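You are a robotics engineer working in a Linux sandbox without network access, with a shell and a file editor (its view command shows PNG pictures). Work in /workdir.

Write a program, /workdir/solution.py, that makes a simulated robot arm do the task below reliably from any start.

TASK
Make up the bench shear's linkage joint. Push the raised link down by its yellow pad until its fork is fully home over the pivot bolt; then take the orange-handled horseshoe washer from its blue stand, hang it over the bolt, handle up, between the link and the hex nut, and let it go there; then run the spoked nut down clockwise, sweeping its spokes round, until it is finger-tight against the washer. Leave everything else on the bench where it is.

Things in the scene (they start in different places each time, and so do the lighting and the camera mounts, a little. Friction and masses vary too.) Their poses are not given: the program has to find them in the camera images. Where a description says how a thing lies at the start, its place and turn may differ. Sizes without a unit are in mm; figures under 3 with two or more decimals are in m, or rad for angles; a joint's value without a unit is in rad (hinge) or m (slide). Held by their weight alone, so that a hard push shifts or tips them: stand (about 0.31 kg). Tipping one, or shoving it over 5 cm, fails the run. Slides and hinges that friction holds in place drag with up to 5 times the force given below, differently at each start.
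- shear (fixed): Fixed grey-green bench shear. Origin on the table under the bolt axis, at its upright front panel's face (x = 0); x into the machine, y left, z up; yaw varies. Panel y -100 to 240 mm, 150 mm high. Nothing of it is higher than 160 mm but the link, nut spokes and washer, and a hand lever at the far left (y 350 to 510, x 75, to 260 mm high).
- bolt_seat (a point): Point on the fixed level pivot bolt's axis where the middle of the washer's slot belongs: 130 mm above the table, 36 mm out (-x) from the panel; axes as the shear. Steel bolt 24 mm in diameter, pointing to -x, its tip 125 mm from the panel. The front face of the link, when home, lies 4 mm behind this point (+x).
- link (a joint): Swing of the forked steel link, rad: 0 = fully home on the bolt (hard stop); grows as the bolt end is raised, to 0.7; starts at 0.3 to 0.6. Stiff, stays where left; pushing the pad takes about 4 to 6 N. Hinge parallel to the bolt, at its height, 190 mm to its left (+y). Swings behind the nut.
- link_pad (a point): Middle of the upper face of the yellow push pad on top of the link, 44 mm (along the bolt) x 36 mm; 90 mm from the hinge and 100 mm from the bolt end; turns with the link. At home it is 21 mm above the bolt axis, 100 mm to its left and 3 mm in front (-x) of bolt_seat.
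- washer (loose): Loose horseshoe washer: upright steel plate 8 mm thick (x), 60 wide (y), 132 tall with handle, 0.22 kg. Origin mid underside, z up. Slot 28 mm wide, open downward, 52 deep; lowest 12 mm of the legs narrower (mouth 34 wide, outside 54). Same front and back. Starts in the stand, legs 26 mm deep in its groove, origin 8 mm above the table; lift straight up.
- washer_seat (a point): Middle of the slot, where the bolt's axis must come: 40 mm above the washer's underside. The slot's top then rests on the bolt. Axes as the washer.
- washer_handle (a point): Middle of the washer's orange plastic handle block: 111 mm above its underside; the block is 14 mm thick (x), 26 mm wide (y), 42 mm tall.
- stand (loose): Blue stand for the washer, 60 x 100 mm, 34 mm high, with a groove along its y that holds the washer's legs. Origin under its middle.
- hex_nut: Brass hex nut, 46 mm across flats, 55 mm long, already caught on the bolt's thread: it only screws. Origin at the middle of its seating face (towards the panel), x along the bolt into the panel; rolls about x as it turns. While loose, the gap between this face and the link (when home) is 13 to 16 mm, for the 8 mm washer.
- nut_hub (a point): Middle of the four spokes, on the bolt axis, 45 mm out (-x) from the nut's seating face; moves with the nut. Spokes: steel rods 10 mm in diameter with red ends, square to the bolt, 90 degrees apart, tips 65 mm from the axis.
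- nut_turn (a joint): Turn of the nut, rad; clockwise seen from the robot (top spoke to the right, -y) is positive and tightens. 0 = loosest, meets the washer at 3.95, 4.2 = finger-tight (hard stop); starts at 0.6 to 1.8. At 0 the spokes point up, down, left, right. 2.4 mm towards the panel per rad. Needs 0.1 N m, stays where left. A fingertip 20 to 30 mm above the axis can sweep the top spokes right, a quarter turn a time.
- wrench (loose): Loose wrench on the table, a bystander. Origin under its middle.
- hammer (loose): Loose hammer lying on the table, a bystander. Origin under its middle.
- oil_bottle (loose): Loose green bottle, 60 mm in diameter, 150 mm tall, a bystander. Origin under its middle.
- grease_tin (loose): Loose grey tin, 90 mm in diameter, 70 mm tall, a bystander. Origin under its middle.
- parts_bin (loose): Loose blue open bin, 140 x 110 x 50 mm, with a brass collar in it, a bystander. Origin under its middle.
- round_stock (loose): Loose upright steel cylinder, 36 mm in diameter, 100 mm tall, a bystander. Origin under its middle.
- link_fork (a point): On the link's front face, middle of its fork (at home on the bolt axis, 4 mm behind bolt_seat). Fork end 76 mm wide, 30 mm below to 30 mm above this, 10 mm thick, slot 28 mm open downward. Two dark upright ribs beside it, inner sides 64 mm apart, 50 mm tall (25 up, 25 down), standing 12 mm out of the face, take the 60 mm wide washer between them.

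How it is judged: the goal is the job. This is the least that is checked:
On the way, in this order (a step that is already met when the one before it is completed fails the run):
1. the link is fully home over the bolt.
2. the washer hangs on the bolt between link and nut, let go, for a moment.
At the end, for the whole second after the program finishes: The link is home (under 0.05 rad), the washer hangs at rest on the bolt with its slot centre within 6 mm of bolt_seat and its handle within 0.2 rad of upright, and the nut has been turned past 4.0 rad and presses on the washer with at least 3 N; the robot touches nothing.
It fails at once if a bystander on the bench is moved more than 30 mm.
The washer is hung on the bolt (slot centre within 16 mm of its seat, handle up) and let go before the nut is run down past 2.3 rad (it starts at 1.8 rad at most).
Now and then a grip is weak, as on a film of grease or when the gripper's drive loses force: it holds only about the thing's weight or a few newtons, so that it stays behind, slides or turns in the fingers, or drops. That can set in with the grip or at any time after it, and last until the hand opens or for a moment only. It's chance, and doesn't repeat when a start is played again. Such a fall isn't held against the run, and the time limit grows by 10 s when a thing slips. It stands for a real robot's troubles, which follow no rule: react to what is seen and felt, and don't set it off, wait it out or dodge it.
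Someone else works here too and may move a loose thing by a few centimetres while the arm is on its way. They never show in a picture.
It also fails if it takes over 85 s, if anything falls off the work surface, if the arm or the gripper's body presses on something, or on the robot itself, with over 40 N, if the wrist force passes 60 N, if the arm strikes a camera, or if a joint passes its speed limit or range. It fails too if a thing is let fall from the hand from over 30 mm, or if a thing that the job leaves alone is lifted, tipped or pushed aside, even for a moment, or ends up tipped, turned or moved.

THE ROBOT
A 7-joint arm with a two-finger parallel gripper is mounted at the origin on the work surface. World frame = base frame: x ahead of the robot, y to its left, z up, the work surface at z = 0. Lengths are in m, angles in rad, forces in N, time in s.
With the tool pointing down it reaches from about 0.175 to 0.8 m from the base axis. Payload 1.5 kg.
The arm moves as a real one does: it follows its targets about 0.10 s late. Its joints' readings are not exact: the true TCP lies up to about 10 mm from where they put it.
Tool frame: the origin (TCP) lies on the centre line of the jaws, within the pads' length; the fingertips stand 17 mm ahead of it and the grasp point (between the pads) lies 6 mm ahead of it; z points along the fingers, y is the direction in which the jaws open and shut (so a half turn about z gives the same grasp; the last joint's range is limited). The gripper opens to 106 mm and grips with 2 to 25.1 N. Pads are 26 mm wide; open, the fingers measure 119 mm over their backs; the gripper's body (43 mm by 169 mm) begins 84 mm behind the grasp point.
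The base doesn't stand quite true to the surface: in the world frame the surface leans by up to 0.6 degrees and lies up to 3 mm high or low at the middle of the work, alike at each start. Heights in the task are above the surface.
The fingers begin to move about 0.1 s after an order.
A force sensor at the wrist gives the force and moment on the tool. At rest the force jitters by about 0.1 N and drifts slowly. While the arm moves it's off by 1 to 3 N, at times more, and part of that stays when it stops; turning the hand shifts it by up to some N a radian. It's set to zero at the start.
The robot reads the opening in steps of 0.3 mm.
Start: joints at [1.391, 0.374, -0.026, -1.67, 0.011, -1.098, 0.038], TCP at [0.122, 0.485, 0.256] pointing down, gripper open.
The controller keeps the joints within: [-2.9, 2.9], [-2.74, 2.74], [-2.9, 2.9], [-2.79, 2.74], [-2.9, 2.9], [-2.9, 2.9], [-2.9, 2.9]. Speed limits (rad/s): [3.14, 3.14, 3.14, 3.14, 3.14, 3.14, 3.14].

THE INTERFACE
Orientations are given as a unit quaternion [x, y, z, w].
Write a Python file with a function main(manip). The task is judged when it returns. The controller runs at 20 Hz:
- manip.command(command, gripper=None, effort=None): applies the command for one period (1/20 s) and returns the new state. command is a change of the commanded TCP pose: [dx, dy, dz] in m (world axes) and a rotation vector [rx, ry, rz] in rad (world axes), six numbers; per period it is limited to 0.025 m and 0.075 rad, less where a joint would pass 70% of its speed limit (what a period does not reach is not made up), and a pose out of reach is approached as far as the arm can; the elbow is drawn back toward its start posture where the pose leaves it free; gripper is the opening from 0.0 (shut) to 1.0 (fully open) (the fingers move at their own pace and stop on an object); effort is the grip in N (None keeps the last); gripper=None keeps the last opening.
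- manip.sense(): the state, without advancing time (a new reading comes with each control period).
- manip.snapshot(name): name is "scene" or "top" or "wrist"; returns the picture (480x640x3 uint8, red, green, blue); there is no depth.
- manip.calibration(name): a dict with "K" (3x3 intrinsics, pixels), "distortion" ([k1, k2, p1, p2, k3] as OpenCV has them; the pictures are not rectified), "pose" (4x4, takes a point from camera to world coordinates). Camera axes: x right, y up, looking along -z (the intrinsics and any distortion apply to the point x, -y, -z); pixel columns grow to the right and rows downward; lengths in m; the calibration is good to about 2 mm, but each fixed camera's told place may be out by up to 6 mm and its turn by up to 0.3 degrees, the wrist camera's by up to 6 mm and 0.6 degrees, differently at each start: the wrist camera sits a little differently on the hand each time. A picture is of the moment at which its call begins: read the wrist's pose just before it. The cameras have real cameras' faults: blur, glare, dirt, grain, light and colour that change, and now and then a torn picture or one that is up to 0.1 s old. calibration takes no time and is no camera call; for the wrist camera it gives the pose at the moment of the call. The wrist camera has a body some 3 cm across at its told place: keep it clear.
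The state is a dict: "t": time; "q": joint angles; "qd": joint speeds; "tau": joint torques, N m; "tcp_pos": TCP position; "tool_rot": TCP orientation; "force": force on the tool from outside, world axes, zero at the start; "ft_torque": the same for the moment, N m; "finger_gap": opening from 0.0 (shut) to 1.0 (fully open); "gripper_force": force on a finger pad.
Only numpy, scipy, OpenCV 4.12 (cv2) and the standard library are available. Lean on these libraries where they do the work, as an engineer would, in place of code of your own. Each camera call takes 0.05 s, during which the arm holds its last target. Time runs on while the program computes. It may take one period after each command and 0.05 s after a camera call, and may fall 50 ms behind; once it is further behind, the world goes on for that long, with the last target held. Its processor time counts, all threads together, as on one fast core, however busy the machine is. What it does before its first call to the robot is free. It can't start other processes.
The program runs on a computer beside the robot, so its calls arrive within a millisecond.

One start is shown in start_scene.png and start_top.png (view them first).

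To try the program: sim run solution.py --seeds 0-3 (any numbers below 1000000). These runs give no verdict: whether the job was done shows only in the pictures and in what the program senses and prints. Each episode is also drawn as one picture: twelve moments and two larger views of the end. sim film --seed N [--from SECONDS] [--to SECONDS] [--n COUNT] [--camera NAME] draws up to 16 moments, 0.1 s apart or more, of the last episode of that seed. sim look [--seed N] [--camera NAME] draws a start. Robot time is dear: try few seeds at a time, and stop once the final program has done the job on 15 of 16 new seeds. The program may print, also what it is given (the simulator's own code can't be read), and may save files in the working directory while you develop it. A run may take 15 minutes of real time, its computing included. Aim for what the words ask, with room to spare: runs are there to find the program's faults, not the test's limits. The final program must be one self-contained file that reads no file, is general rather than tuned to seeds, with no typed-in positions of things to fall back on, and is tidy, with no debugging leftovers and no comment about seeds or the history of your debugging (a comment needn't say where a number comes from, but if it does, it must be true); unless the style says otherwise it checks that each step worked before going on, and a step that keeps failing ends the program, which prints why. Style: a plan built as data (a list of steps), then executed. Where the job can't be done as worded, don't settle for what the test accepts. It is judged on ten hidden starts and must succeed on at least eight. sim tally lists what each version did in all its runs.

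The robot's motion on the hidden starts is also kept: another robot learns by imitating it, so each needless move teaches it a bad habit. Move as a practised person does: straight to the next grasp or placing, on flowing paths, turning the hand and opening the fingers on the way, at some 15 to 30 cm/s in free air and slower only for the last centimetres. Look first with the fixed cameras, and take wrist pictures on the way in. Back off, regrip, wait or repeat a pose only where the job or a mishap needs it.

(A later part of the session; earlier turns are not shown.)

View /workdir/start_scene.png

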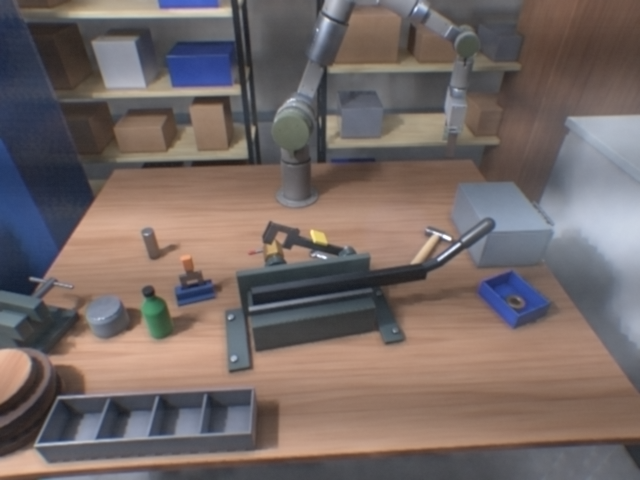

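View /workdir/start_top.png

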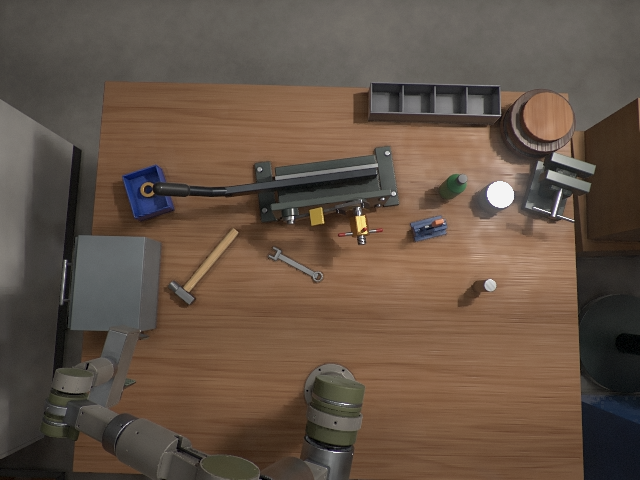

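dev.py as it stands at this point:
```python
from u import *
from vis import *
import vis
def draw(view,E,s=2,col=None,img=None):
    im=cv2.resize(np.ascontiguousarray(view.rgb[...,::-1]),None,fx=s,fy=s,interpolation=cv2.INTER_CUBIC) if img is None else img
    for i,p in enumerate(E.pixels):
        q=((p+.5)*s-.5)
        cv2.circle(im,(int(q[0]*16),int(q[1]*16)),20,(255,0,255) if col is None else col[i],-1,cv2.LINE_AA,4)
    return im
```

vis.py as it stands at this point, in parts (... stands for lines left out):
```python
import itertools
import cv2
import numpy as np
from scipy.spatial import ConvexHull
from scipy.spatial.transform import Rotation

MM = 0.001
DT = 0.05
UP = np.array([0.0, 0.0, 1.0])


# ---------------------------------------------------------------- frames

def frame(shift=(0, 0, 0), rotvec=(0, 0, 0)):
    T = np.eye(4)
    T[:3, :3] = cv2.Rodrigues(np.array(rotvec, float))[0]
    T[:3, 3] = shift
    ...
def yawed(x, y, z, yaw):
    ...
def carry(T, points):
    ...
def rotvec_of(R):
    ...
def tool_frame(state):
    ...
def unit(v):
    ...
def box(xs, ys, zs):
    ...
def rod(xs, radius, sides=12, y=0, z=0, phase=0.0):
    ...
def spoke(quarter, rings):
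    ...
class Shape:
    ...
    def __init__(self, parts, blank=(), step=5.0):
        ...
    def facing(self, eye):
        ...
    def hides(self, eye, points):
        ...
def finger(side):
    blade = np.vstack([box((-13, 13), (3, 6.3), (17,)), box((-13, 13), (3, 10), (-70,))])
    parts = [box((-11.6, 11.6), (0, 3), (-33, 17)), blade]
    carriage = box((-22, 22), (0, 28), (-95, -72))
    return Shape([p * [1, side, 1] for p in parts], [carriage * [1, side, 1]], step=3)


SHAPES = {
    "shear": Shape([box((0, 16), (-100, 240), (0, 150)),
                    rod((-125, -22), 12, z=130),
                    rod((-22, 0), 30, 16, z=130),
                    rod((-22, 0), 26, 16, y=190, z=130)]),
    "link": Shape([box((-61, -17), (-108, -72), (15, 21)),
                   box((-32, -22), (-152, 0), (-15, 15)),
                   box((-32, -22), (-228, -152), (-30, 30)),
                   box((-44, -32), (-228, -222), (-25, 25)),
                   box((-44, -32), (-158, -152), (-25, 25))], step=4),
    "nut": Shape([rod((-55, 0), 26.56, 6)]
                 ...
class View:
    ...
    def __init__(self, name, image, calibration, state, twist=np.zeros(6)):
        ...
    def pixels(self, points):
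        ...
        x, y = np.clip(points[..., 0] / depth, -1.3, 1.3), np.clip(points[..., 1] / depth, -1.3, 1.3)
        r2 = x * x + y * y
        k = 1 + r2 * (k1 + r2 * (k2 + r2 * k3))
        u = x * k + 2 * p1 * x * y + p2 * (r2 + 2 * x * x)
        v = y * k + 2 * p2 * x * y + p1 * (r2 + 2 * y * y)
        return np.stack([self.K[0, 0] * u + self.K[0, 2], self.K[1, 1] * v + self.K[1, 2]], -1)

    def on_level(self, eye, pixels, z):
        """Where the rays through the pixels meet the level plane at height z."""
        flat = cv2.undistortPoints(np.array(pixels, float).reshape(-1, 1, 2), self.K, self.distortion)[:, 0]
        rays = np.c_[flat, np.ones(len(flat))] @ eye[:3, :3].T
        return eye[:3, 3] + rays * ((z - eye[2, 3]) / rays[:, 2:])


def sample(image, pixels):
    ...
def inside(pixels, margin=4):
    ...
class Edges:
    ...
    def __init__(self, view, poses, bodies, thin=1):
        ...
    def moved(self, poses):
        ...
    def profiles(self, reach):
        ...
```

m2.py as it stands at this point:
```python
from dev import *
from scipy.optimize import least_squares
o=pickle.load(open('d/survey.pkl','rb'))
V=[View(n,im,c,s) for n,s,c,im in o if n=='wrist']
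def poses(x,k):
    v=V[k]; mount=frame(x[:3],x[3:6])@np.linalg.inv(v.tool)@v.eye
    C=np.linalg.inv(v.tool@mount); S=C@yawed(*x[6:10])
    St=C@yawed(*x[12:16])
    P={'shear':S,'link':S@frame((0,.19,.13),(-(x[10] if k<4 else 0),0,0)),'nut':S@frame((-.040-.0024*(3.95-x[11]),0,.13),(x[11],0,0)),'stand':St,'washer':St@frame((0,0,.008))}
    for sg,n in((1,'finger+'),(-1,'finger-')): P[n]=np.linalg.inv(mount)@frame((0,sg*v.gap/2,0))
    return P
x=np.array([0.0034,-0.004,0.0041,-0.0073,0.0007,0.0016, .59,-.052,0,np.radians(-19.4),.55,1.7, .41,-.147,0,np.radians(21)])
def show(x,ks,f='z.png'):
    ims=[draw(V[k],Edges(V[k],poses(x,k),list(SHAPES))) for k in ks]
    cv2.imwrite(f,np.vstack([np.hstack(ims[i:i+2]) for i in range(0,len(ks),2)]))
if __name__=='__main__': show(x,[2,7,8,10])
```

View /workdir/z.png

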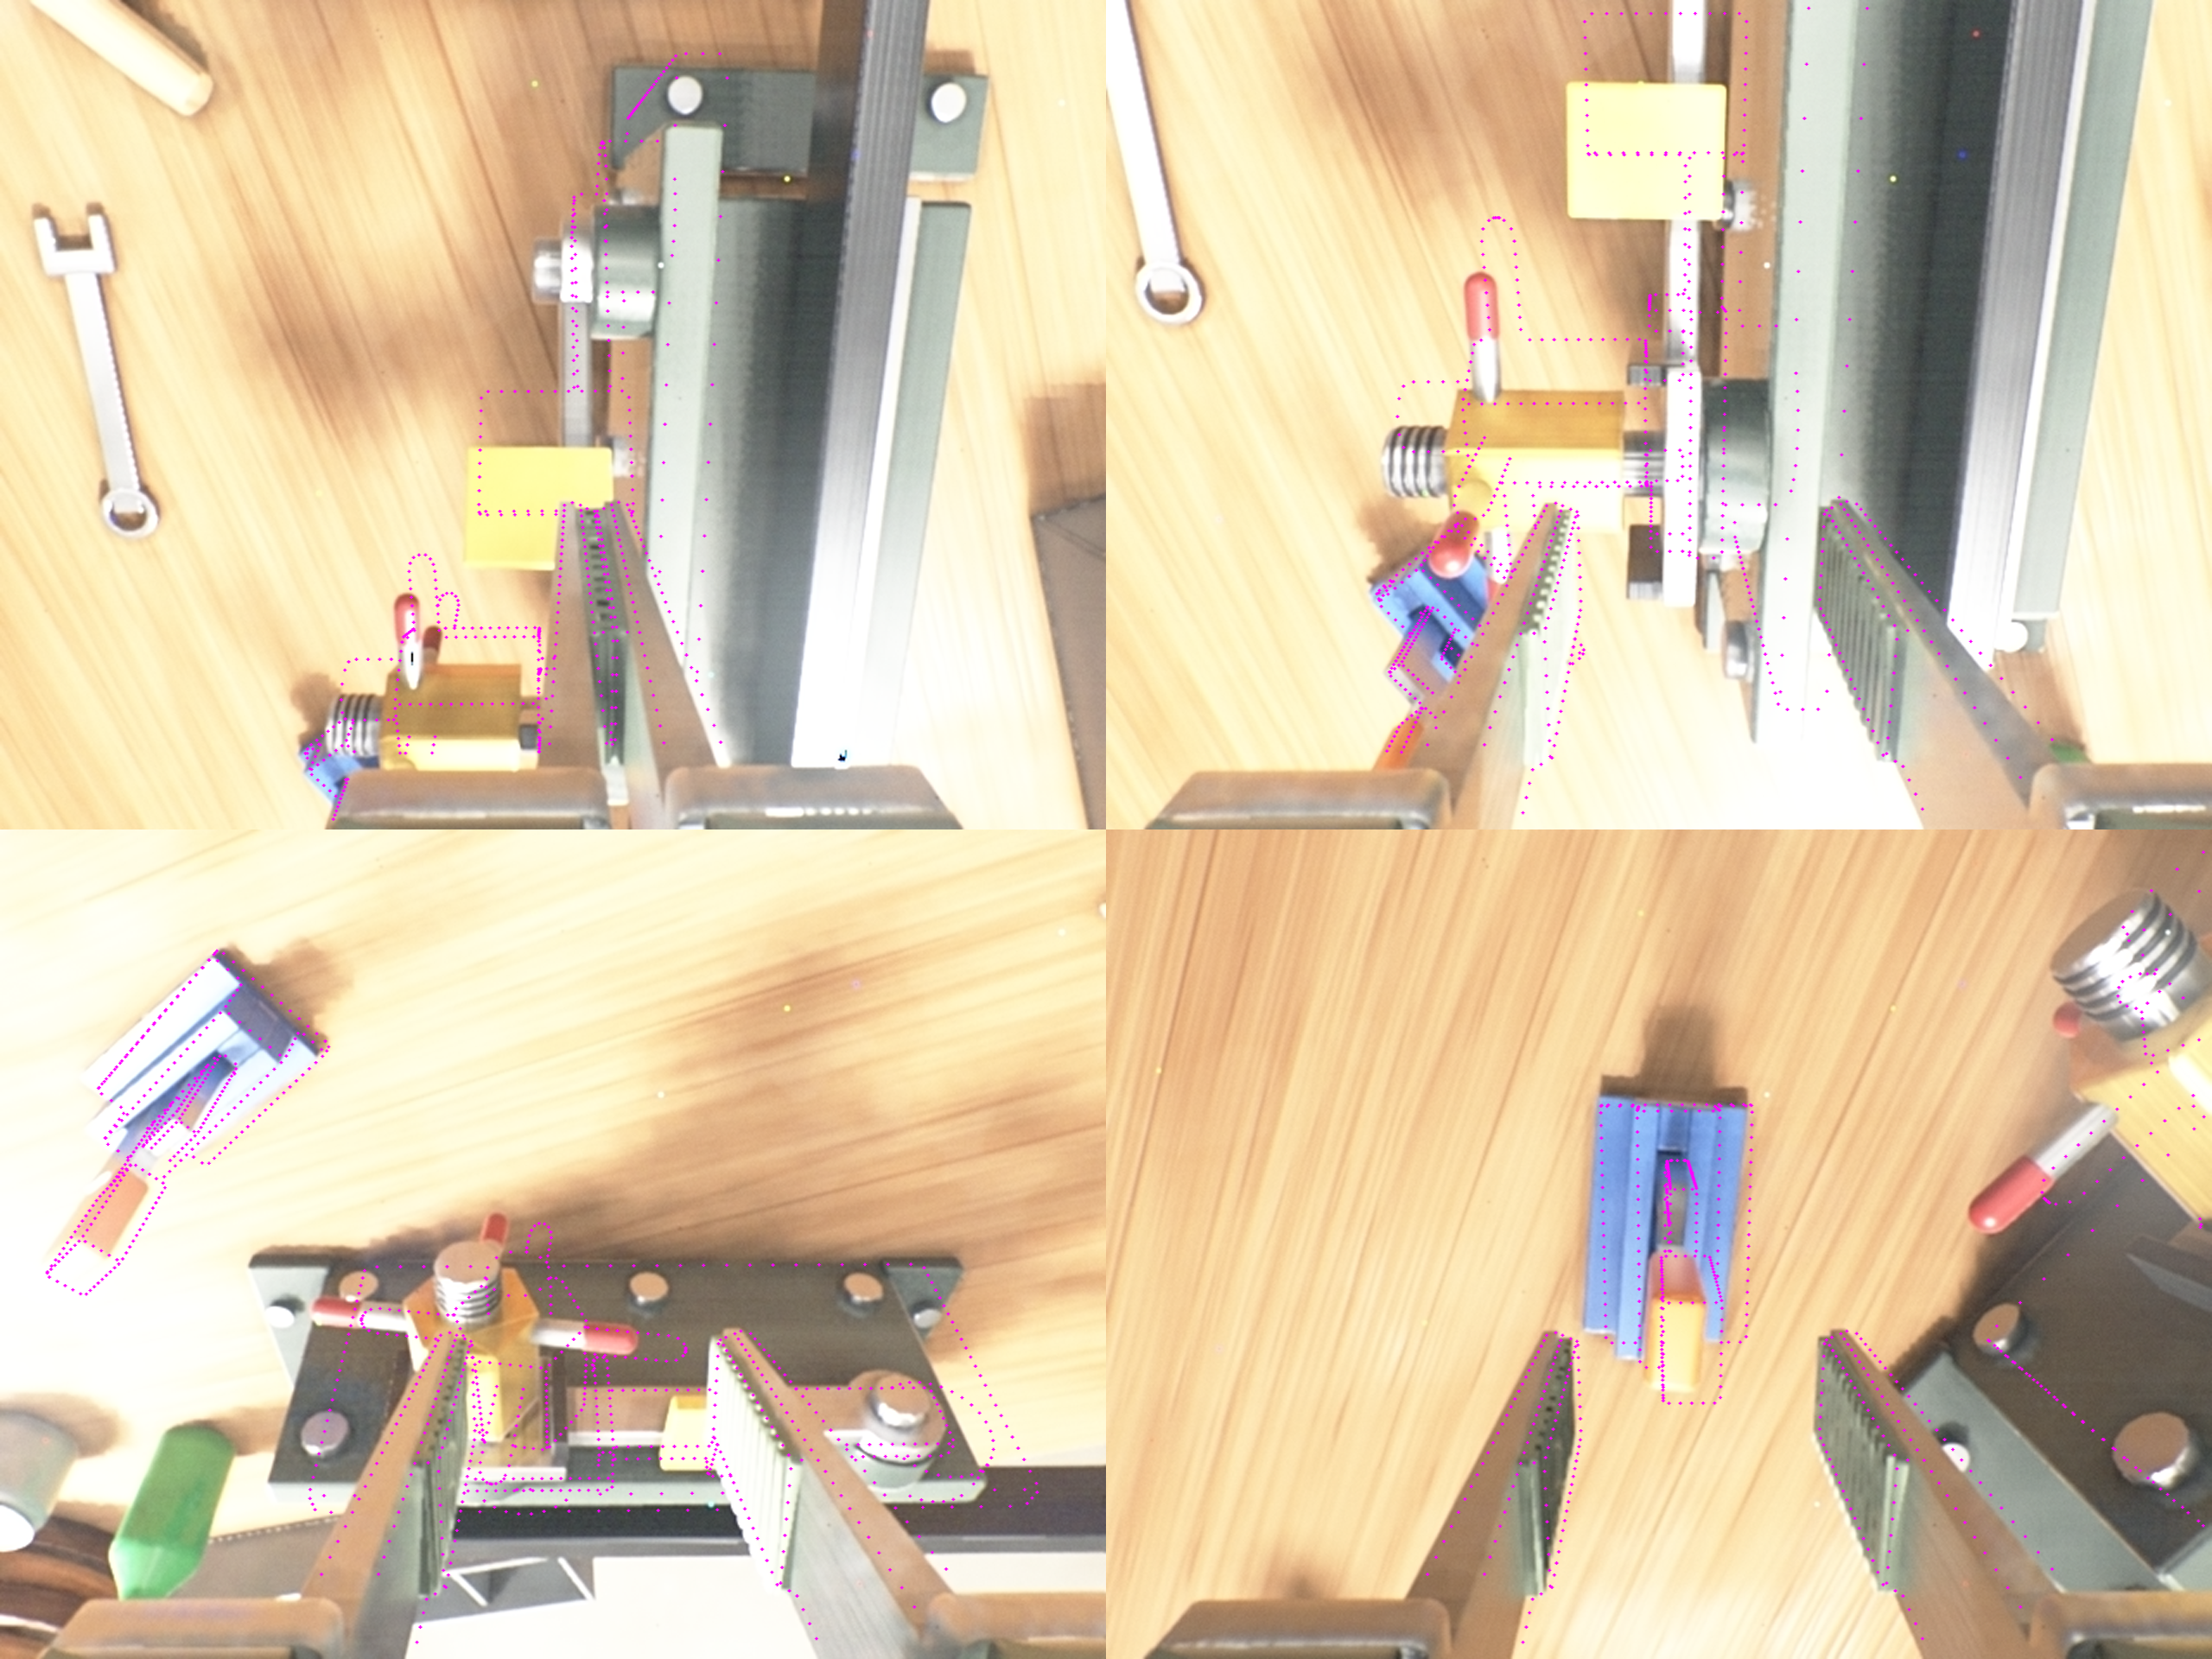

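```bash
cd /workdir; cat > est.py <<'E'
from vis import *
#--
# ---------------------------------------------------------------- estimation

SHEAR, LINK, NUT = slice(0, 6), 6, 7
MOUNT, STAND, WASHER = slice(8, 14), slice(14, 18), slice(18, 24)
WOBBLE, AGE = slice(24, 30), 30
MACHINE, FINGERS = ["shear", "link", "nut"], ["finger+", "finger-"]
NUT_TOUCH, NUT_TIGHT, NUT_LEAD = 3.95, 4.2, 2.4 * MM


def nut_face(turn):
    return -40 * MM - NUT_LEAD * (NUT_TOUCH - turn)


class World:
    """Kalman filter over the things' poses and the wrist camera's mount, fed by edge fits.

    Poses are kept in the frame of the arm's own readings, so that they can be reached as they are.
    The washer's pose is a correction to 'washer_base' in the frame of whatever holds it.
    WOBBLE and AGE (a camera's misplacement, a picture's delay) are new unknowns in each picture.
    """

    def __init__(self):
        self.x, self.P = np.zeros(31), np.eye(31) * 1e-10
        self.reset(MOUNT, 0, [4 * MM] * 3 + [0.006] * 3)
        self.holder, self.washer_base = "stand", frame((0, 0, 8 * MM))
        self.last_hand = None

    def reset(self, part, value, sigma):
        i = np.atleast_1d(np.arange(31)[part])
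        self.x[i] = value
        self.P[i, :] = self.P[:, i] = 0
        self.P[i, i] = np.square(sigma)

    def loosen(self, part, sigma):
        i = np.atleast_1d(np.arange(31)[part])
        self.P[i, i] += np.square(sigma)

    def give_washer(self, holder, pose, sigma):
        """Pose in the holder's frame; sigma along and about the washer's axes at its handle."""
        self.holder, self.washer_base = holder, pose
        self.reset(WASHER, 0, sigma)

    def shear(self, x=None):
        x = self.x if x is None else x
        return yawed(*x[:4]) @ frame(rotvec=(x[4], x[5], 0))

    def stand(self):
        return yawed(*self.x[STAND])

    def washer(self, x=None):
        """The washer's pose in its holder's frame."""
        nudge = (self.x if x is None else x)[WASHER]
        T = frame(nudge[:3] + HANDLE, nudge[3:])
        T[:3, 3] -= T[:3, :3] @ HANDLE
        return self.washer_base @ T

    def eye(self, view, x=None):
        x = self.x if x is None else x
        return view.eye @ frame(x[8:11], x[11:14]) if view.name == "wrist" else view.eye

    def poses(self, view, x=None):
        """Every body's pose in the camera's frame."""
        x = self.x if x is None else x
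        camera = np.linalg.inv(self.eye(view, x))
        wobble = x[WOBBLE] + x[AGE] * view.twist
        shift = frame(wobble[:3] + view.tool[:3, 3], wobble[3:])
        shift[:3, 3] -= shift[:3, :3] @ view.tool[:3, 3]
        world = camera @ shift
        tool = (camera if view.name == "wrist" else world) @ view.tool
        shear = world @ self.shear(x)
        poses = {"shear": shear,
                 "link": shear @ frame((0, 190 * MM, AXIS), (-x[LINK], 0, 0)),
                 "nut": shear @ frame((nut_face(x[NUT]), 0, AXIS), (x[NUT], 0, 0)),
                 "stand": world @ yawed(*x[STAND]),
                 "finger+": tool @ frame((0, view.gap / 2, 0)),
                 "finger-": tool @ frame((0, -view.gap / 2, 0))}
        poses["washer"] = {**poses, "tool": tool, "table": world}[self.holder] @ self.washer(x)
        return poses

    def begin(self, view):
        """Opens the unknowns of a new picture; the arm's reading error drifts as the hand travels."""
        self.reset(AGE, 0, 0.03)
        if view.name != "wrist":
            self.reset(WOBBLE, 0, [7 * MM] * 3 + [0.008] * 3)
            return
        self.reset(WOBBLE, 0, [0.3 * MM] * 3 + [0.001] * 3)
        if self.last_hand is not None:
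            step = np.linalg.inv(self.last_hand) @ view.tool
            travel = np.linalg.norm(step[:3, 3]) + 0.1 * np.linalg.norm(rotvec_of(step))
            self.loosen(SHEAR, 0.01 * travel)
            self.loosen(STAND, 0.01 * travel)
        self.last_hand = view.tool

    def linearise(self, view, bodies, x, thin):
        edges = Edges(view, self.poses(view, x), bodies, thin)
        J = np.zeros((len(edges.pixels), 31))
        for i in np.flatnonzero(np.diag(self.P) > 1e-9):
            J[:, i] = edges.moved(self.poses(view, x + 1e-5 * (np.arange(31) == i))) / 1e-5
        return edges, J

    def solve(self, x, J, offsets, weights):
        """Step from x that best explains the edge offsets, and the covariance that goes with it."""
        prior = np.linalg.inv(self.P)
        P = np.linalg.inv(prior + J.T @ (J * weights[:, None]))
        return P @ (J.T @ (weights * offsets) + prior @ (self.x - x)), P

    def fit(self, view, bodies, reach=0, thin=1):
        """Fits the bodies to the picture's edges, after a search over +-reach pixels.

        Returns the new state, its covariance, and the share of each body's edges that was found.
        """
        x, P = self.x.copy(), self.P
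        if reach:
            edges, J = self.linearise(view, bodies, x, 2 * thin)
            if len(J) < 10:
                return x, P, dict.fromkeys(bodies, 0.0)
            x = x + self.solve(x, J, edges.normals @ edges.best_shift(reach), edges.weights * 0.2)[0]
        for widths in ((4, 2.5, 1.5), (1.5, 1, 0.8)):
            edges, J = self.linearise(view, bodies, x, thin)
            if len(J) < 10:
                return x, P, dict.fromkeys(bodies, 0.0)
            strength, place = edges.profiles(round(2.2 * widths[0]))
            step, rows = np.zeros(31), np.arange(len(J))
            for width in np.repeat(widths, 2):
                match = strength * np.exp(-0.5 * ((place - (J @ step)[:, None]) / width) ** 2)
                best = match.argmax(1)
                found = match[rows, best]
                step, P = self.solve(x, J, place[rows, best], 0.2 * found * edges.weights)
            x = x + step
        shares = {}
        for name in bodies:
            own = edges.owner == name
            shares[name] = (found * edges.weights)[own].sum() / (edges.weights[own].sum() + 3)
        return x, (P + P.T) / 2, shares
E
python3 - <<'E'
s=open('vis.py').read()
s=s.replace("UP = np.array([0.0, 0.0, 1.0])","UP = np.array([0.0, 0.0, 1.0])\nAXIS = 130 * MM\nHANDLE = 111 * MM * UP")
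s+='''
    def best_shift(self, reach):
        """The shift in the picture, within +-reach pixels, that puts most points on like-turned edges."""
        r = reach // 2
        maps = np.pad(self.view.edge_maps(), ((0, 0), (r, r), (r, r)))
        turns = np.round(np.arctan2(self.normals[:, 1], self.normals[:, 0]) / (np.pi / 8)).astype(int) % 8
        score = np.zeros((2 * r + 1, 2 * r + 1), np.float32)
        for (u, v), turn, weight in zip(np.round(self.pixels / 2).astype(int), turns, self.weights):
            score += weight * maps[turn, v:v + 2 * r + 1, u:u + 2 * r + 1]
        return 2.0 * (np.array(cv2.minMaxLoc(cv2.GaussianBlur(score, (0, 0), 0.6))[3]) - r)
'''
s=s.replace('''    def on_level(''','''    def edge_maps(self):
        """Half-size maps of edge strength (0..1) for eight edge directions."""
        half = cv2.pyrDown(self.rgb)
        gx, gy = cv2.Sobel(half, cv2.CV_32F, 1, 0), cv2.Sobel(half, cv2.CV_32F, 0, 1)
        xx, yy, xy = (cv2.transform(a * b, np.ones((1, 3))) for a, b in ((gx, gx), (gy, gy), (gx, gy)))
        c, s = (xx - yy) / (xx + yy + 90.0 ** 2), 2 * xy / (xx + yy + 90.0 ** 2)
        return np.array([np.maximum(cv2.addWeighted(c, np.cos(a), s, np.sin(a), 0), 0) ** 2
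                         for a in np.arange(8) * np.pi / 4])

    def on_level(''')
s=s.replace('box((-13, 13), (3, 6.3), (17,)), box((-13, 13), (3, 10), (-70,))','box((-13, 13), (3.4, 6.2), (17,)), box((-13, 13), (3.4, 9.9), (-65,))').replace('box((-11.6, 11.6), (0, 3), (-33, 17))','box((-11.6, 11.6), (0.4, 3.4), (-33, 17))')
open('vis.py','w').write(s)
E
cat > m3.py <<'E'
from dev import *
from est import *
import time
o=pickle.load(open('d/survey.pkl','rb'))
V=[View(n,im,c,s) for n,s,c,im in o if n=='wrist']
w=World()
w.reset(SHEAR,[.59,-.055,0,np.radians(-19.4),0,0],[.01,.01,.005,.02,.008,.008]);w.reset(LINK,.5,.05);w.reset(NUT,1.7,.1)
w.reset(STAND,[.41,-.147,0,np.radians(21)],[.01,.01,.005,.05]);w.give_washer('stand',frame((0,0,.008)),[.002,.001,.0003,.01,.02,.01])
ims={};PS={}
for k,v in enumerate(V):
    if k==4: w.reset(LINK,0,.002)
    w.begin(v)
    for b,r in ((FINGERS,24 if k==0 else 0),(MACHINE,40 if 0<k<9 else -1),(['stand','washer'],40 if k>=8 else -1)):
        if r<0: continue
        t=time.process_time();w.x,w.P,sh=w.fit(v,b,r);print(k,{a:round(float(c),2) for a,c in sh.items()},round(time.process_time()-t,3))
    print(w.x[:8],w.x[8:14]*1000,w.x[14:24],w.x[24:30]*1000)
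    PS[k]=w.poses(v)
    ims[k]=draw(v,Edges(v,w.poses(v),list(SHAPES)),3)
    cv2.imwrite(f'd/o{k}.png',ims[k])
pickle.dump(PS,open('d/ps.pkl','wb'))
cv2.imwrite('z.png',np.vstack([np.hstack([ims[2][:1400,700:1750],ims[7][:1400,400:1450]]),np.hstack([ims[8][600:1300,350:1750],ims[11][300:1000,600:1300]])]))
E
OMP_NUM_THREADS=1 python3 m3.py
```

View /workdir/z.png

```text
0 {'finger+': 0.53, 'finger-': 0.33} 0.103
[ 0.59   -0.055   0.     -0.3386  0.      0.      0.5     1.7   ] [-3.0022 -4.0854  1.4901  0.7238  2.052   1.2386] [ 0.41   -0.147   0.      0.3665  0.      0.      0.      0.      0.      0.    ] [0. 0. 0. 0. 0. 0.]
1 {'finger+': 0.38, 'finger-': 0.39} 0.06
1 {'shear': 0.37, 'link': 0.48, 'nut': 0.47} 0.118
[ 0.5771 -0.065   0.0058 -0.352  -0.0006  0.0038  0.5273  1.6081] [-3.4498 -4.3903  1.6567 -1.1482  4.9724  1.8842] [ 0.41   -0.147   0.      0.3665  0.      0.      0.      0.      0.      0.    ] [-0.0087 -0.0068  0.009  -0.0347  0.0672 -0.051 ]
2 {'finger+': 0.37, 'finger-': 0.32} 0.057
2 {'shear': 0.31, 'link': 0.4, 'nut': 0.51} 0.105
[ 0.5781 -0.065   0.0051 -0.3534 -0.001   0.0046  0.5279  1.6241] [-3.4806 -4.3518  1.6603 -0.7474  5.1478  1.739 ] [ 0.41   -0.147   0.      0.3665  0.      0.      0.      0.      0.      0.    ] [ 0.1149  0.0182 -0.017   0.0334 -0.0678 -0.1109]
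3 {'finger+': 0.35, 'finger-': 0.3} 0.058
3 {'shear': 0.27, 'link': 0.31, 'nut': 0.48} 0.101
[ 0.5781 -0.0647  0.0044 -0.3541 -0.0007  0.0062  0.5273  1.6298] [-3.509  -4.3201  1.6607 -0.3972  5.3476  1.7221] [ 0.41   -0.147   0.      0.3665  0.      0.      0.      0.      0.      0.    ] [ 0.0832  0.0804 -0.0615  0.1706  0.0468 -0.1756]
4 {'finger+': 0.24, 'finger-': 0.23} 0.056
4 {'shear': 0.24, 'link': 0.37, 'nut': 0.47} 0.098
[ 0.5783 -0.0643  0.0039 -0.3541 -0.0009  0.0076 -0.0003  1.6317] [-3.5362 -4.2674  1.6393  0.0187  5.5379  1.6988] [ 0.41   -0.147   0.      0.3665  0.      0.      0.      0.      0.      0.    ] [ 0.0504  0.0422 -0.0601  0.0921  0.1186 -0.0134]
5 {'finger+': 0.35, 'finger-': 0.34} 0.04
5 {'shear': 0.38, 'link': 0.47, 'nut': 0.45} 0.08
[ 0.5779 -0.0649  0.0036 -0.3542  0.0006  0.0081 -0.0002  1.6328] [-3.4943 -4.23    1.6274  0.4032  5.3255  1.842 ] [ 0.41   -0.147   0.      0.3665  0.      0.      0.      0.      0.      0.    ] [-0.0384 -0.0792 -0.004   0.0293  0.0553  0.0089]
6 {'finger+': 0.45, 'finger-': 0.24} 0.036
6 {'shear': 0.36, 'link': 0.55, 'nut': 0.49} 0.112
[ 0.5768 -0.066   0.0018 -0.3544  0.0013  0.008  -0.0004  1.634 ] [-3.5139 -4.1556  1.5383  1.1183  5.6233  2.0409] [ 0.41   -0.147   0.      0.3665  0.      0.      0.      0.      0.      0.    ] [-0.0701 -0.0675 -0.085  -0.1419  0.1502  0.062 ]
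7 {'finger+': 0.49, 'finger-': 0.23} 0.04
7 {'shear': 0.31, 'link': 0.57, 'nut': 0.41} 0.105
[ 0.5769 -0.066   0.0006 -0.3545  0.0019  0.0087 -0.0003  1.6345] [-3.5227 -4.1115  1.4759  1.435   5.7176  2.1619] [ 0.41   -0.147   0.      0.3665  0.      0.      0.      0.      0.      0.    ] [ 0.0266 -0.0106 -0.099   0.0609  0.0697  0.0047]
8 {'finger+': 0.26, 'finger-': 0.33} 0.059
8 {'shear': 0.34, 'link': 0.28, 'nut': 0.35} 0.079
8 {'stand': 0.5, 'washer': 0.38} 0.074
[ 0.5806 -0.0693 -0.0044 -0.3569  0.0018  0.0081  0.      1.6398] [-3.5573 -4.0531  1.4558  1.8811  6.0378  2.2653] [ 0.4065 -0.1511 -0.0018  0.2805  0.0004  0.     -0.     -0.0002 -0.0022  0.0032] [ 0.0282 -0.0298 -0.0426  0.0015 -0.0915 -0.2422]
9 {'finger+': 0.44, 'finger-': 0.45} 0.042
9 {'stand': 0.6, 'washer': 0.49} 0.08
[ 0.5806 -0.0692 -0.0043 -0.357   0.0019  0.0079  0.      1.6398] [-3.5879 -4.0644  1.383   1.7646  6.2644  2.4846] [ 0.4049 -0.1476 -0.0006  0.2805  0.0008 -0.0006 -0.      0.0029  0.0004  0.0048] [-0.015   0.0371  0.0104  0.1187  0.3691 -0.0058]
10 {'finger+': 0.49, 'finger-': 0.46} 0.048
10 {'stand': 0.67, 'washer': 0.32} 0.093
[ 0.5806 -0.0692 -0.0042 -0.3571  0.0019  0.0078  0.      1.6398] [-3.596  -4.0888  1.3352  1.5237  6.291   2.6133] [ 0.4051 -0.1471 -0.0004  0.2792  0.0008 -0.0008 -0.      0.0059  0.0012  0.0043] [ 0.041   0.0505  0.0086  0.1893  0.1049 -0.0595]
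11 {'finger+': 0.31, 'finger-': 0.47} 0.056
11 {'stand': 0.7, 'washer': 0.45} 0.097
[ 0.5806 -0.0692 -0.0041 -0.3572  0.002   0.0075 -0.      1.6398] [-3.6239 -4.1268  1.3258  1.2469  6.533   2.7917] [ 0.4056 -0.148  -0.0016  0.279   0.0008 -0.0007 -0.      0.0026  0.0009  0.0038] [ 0.0144 -0.035  -0.0341 -0.2149 -0.0837 -0.0176]
```

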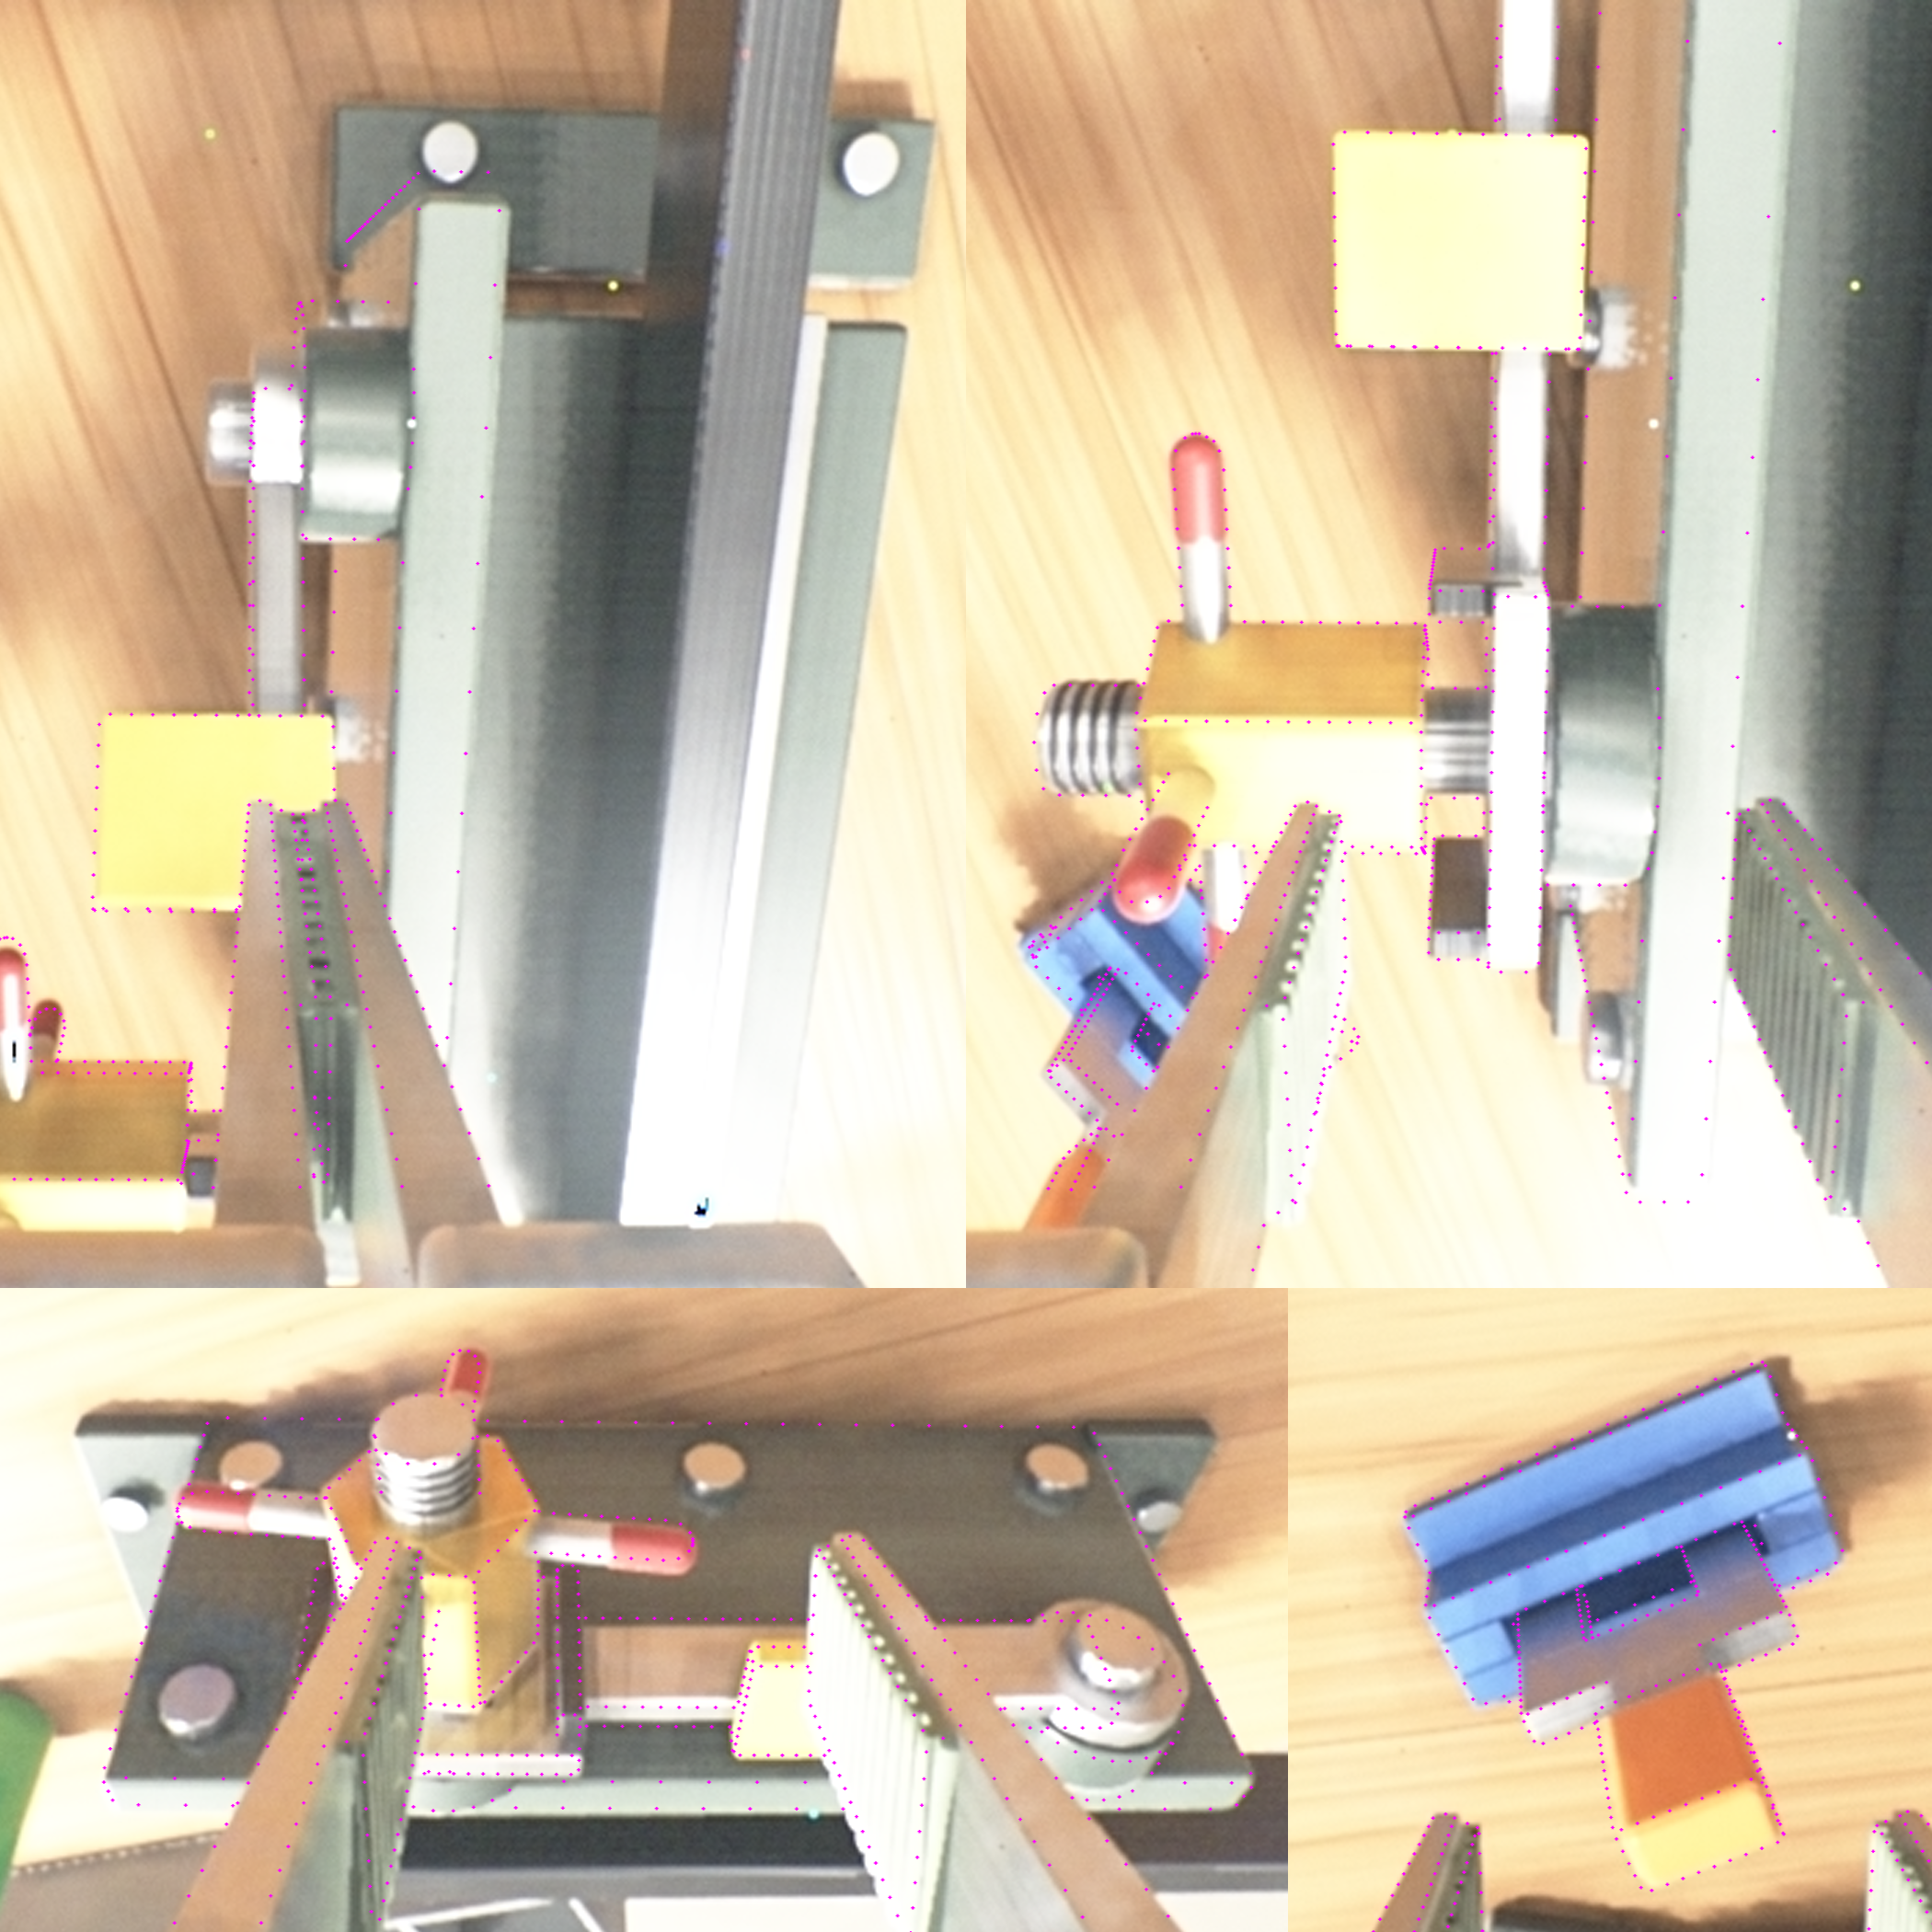

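```bash
cd /workdir; cat > m4.py <<'E'
from dev import *
from est import *
o=pickle.load(open('d/survey.pkl','rb'))
V=[View(n,im,c,s) for n,s,c,im in o if n=='wrist']
PS=pickle.load(open('d/ps.pkl','rb'))
def ortho(v,T,f,A,B,s):
    a,b=np.meshgrid(np.arange(A[0],A[1],1/s),np.arange(B[0],B[1],1/s))
    P=np.stack(np.broadcast_arrays(*f(a,b)),-1)*MM
    im=sample(np.ascontiguousarray(v.rgb[...,::-1]),v.pixels(carry(T,P)))
    g=20 if s<6 else 10
    for k in range(-300,400,g):
        x=int((k-A[0])*s);y=int((k-B[0])*s)
        im[::6,x:x+1]=0 if x>=0 else im[::6,x:x+1]
        if y>=0: im[y:y+1,::6]=0
        cv2.putText(im,str(k),(x,12),0,.4,(255,0,0));cv2.putText(im,str(k),(0,y),0,.4,(255,0,0))
    return im
def mont(L,f='z.png',n=2):
    H=max(i.shape[0] for i in L);W=max(i.shape[1] for i in L)
    L=[np.pad(i,((0,H-i.shape[0]),(0,W-i.shape[1]),(0,0))) for i in L]
    cv2.imwrite(f,np.vstack([np.hstack(L[i:i+n]) for i in range(0,len(L),n)]))
n,s,c,im=o[0];tv=View(n,im,c,s)
Tt=np.linalg.inv(tv.eye)@yawed(.580,-.066,0,-.355)
mont([ortho(tv,Tt,lambda a,b:(b,a,10),(-180,320),(-140,220),2),ortho(V[8],PS[8]['shear'],lambda a,b:(-32,a,b),(-50,230),(80,180),3.6),
ortho(V[1],PS[1]['shear'],lambda a,b:(b,a,10),(120,320),(-40,220),3),ortho(V[8],PS[8]['shear'],lambda a,b:(0,a,b),(-170,320),(-20,180),2)])
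E
python3 m4.py
```

View /workdir/z.png

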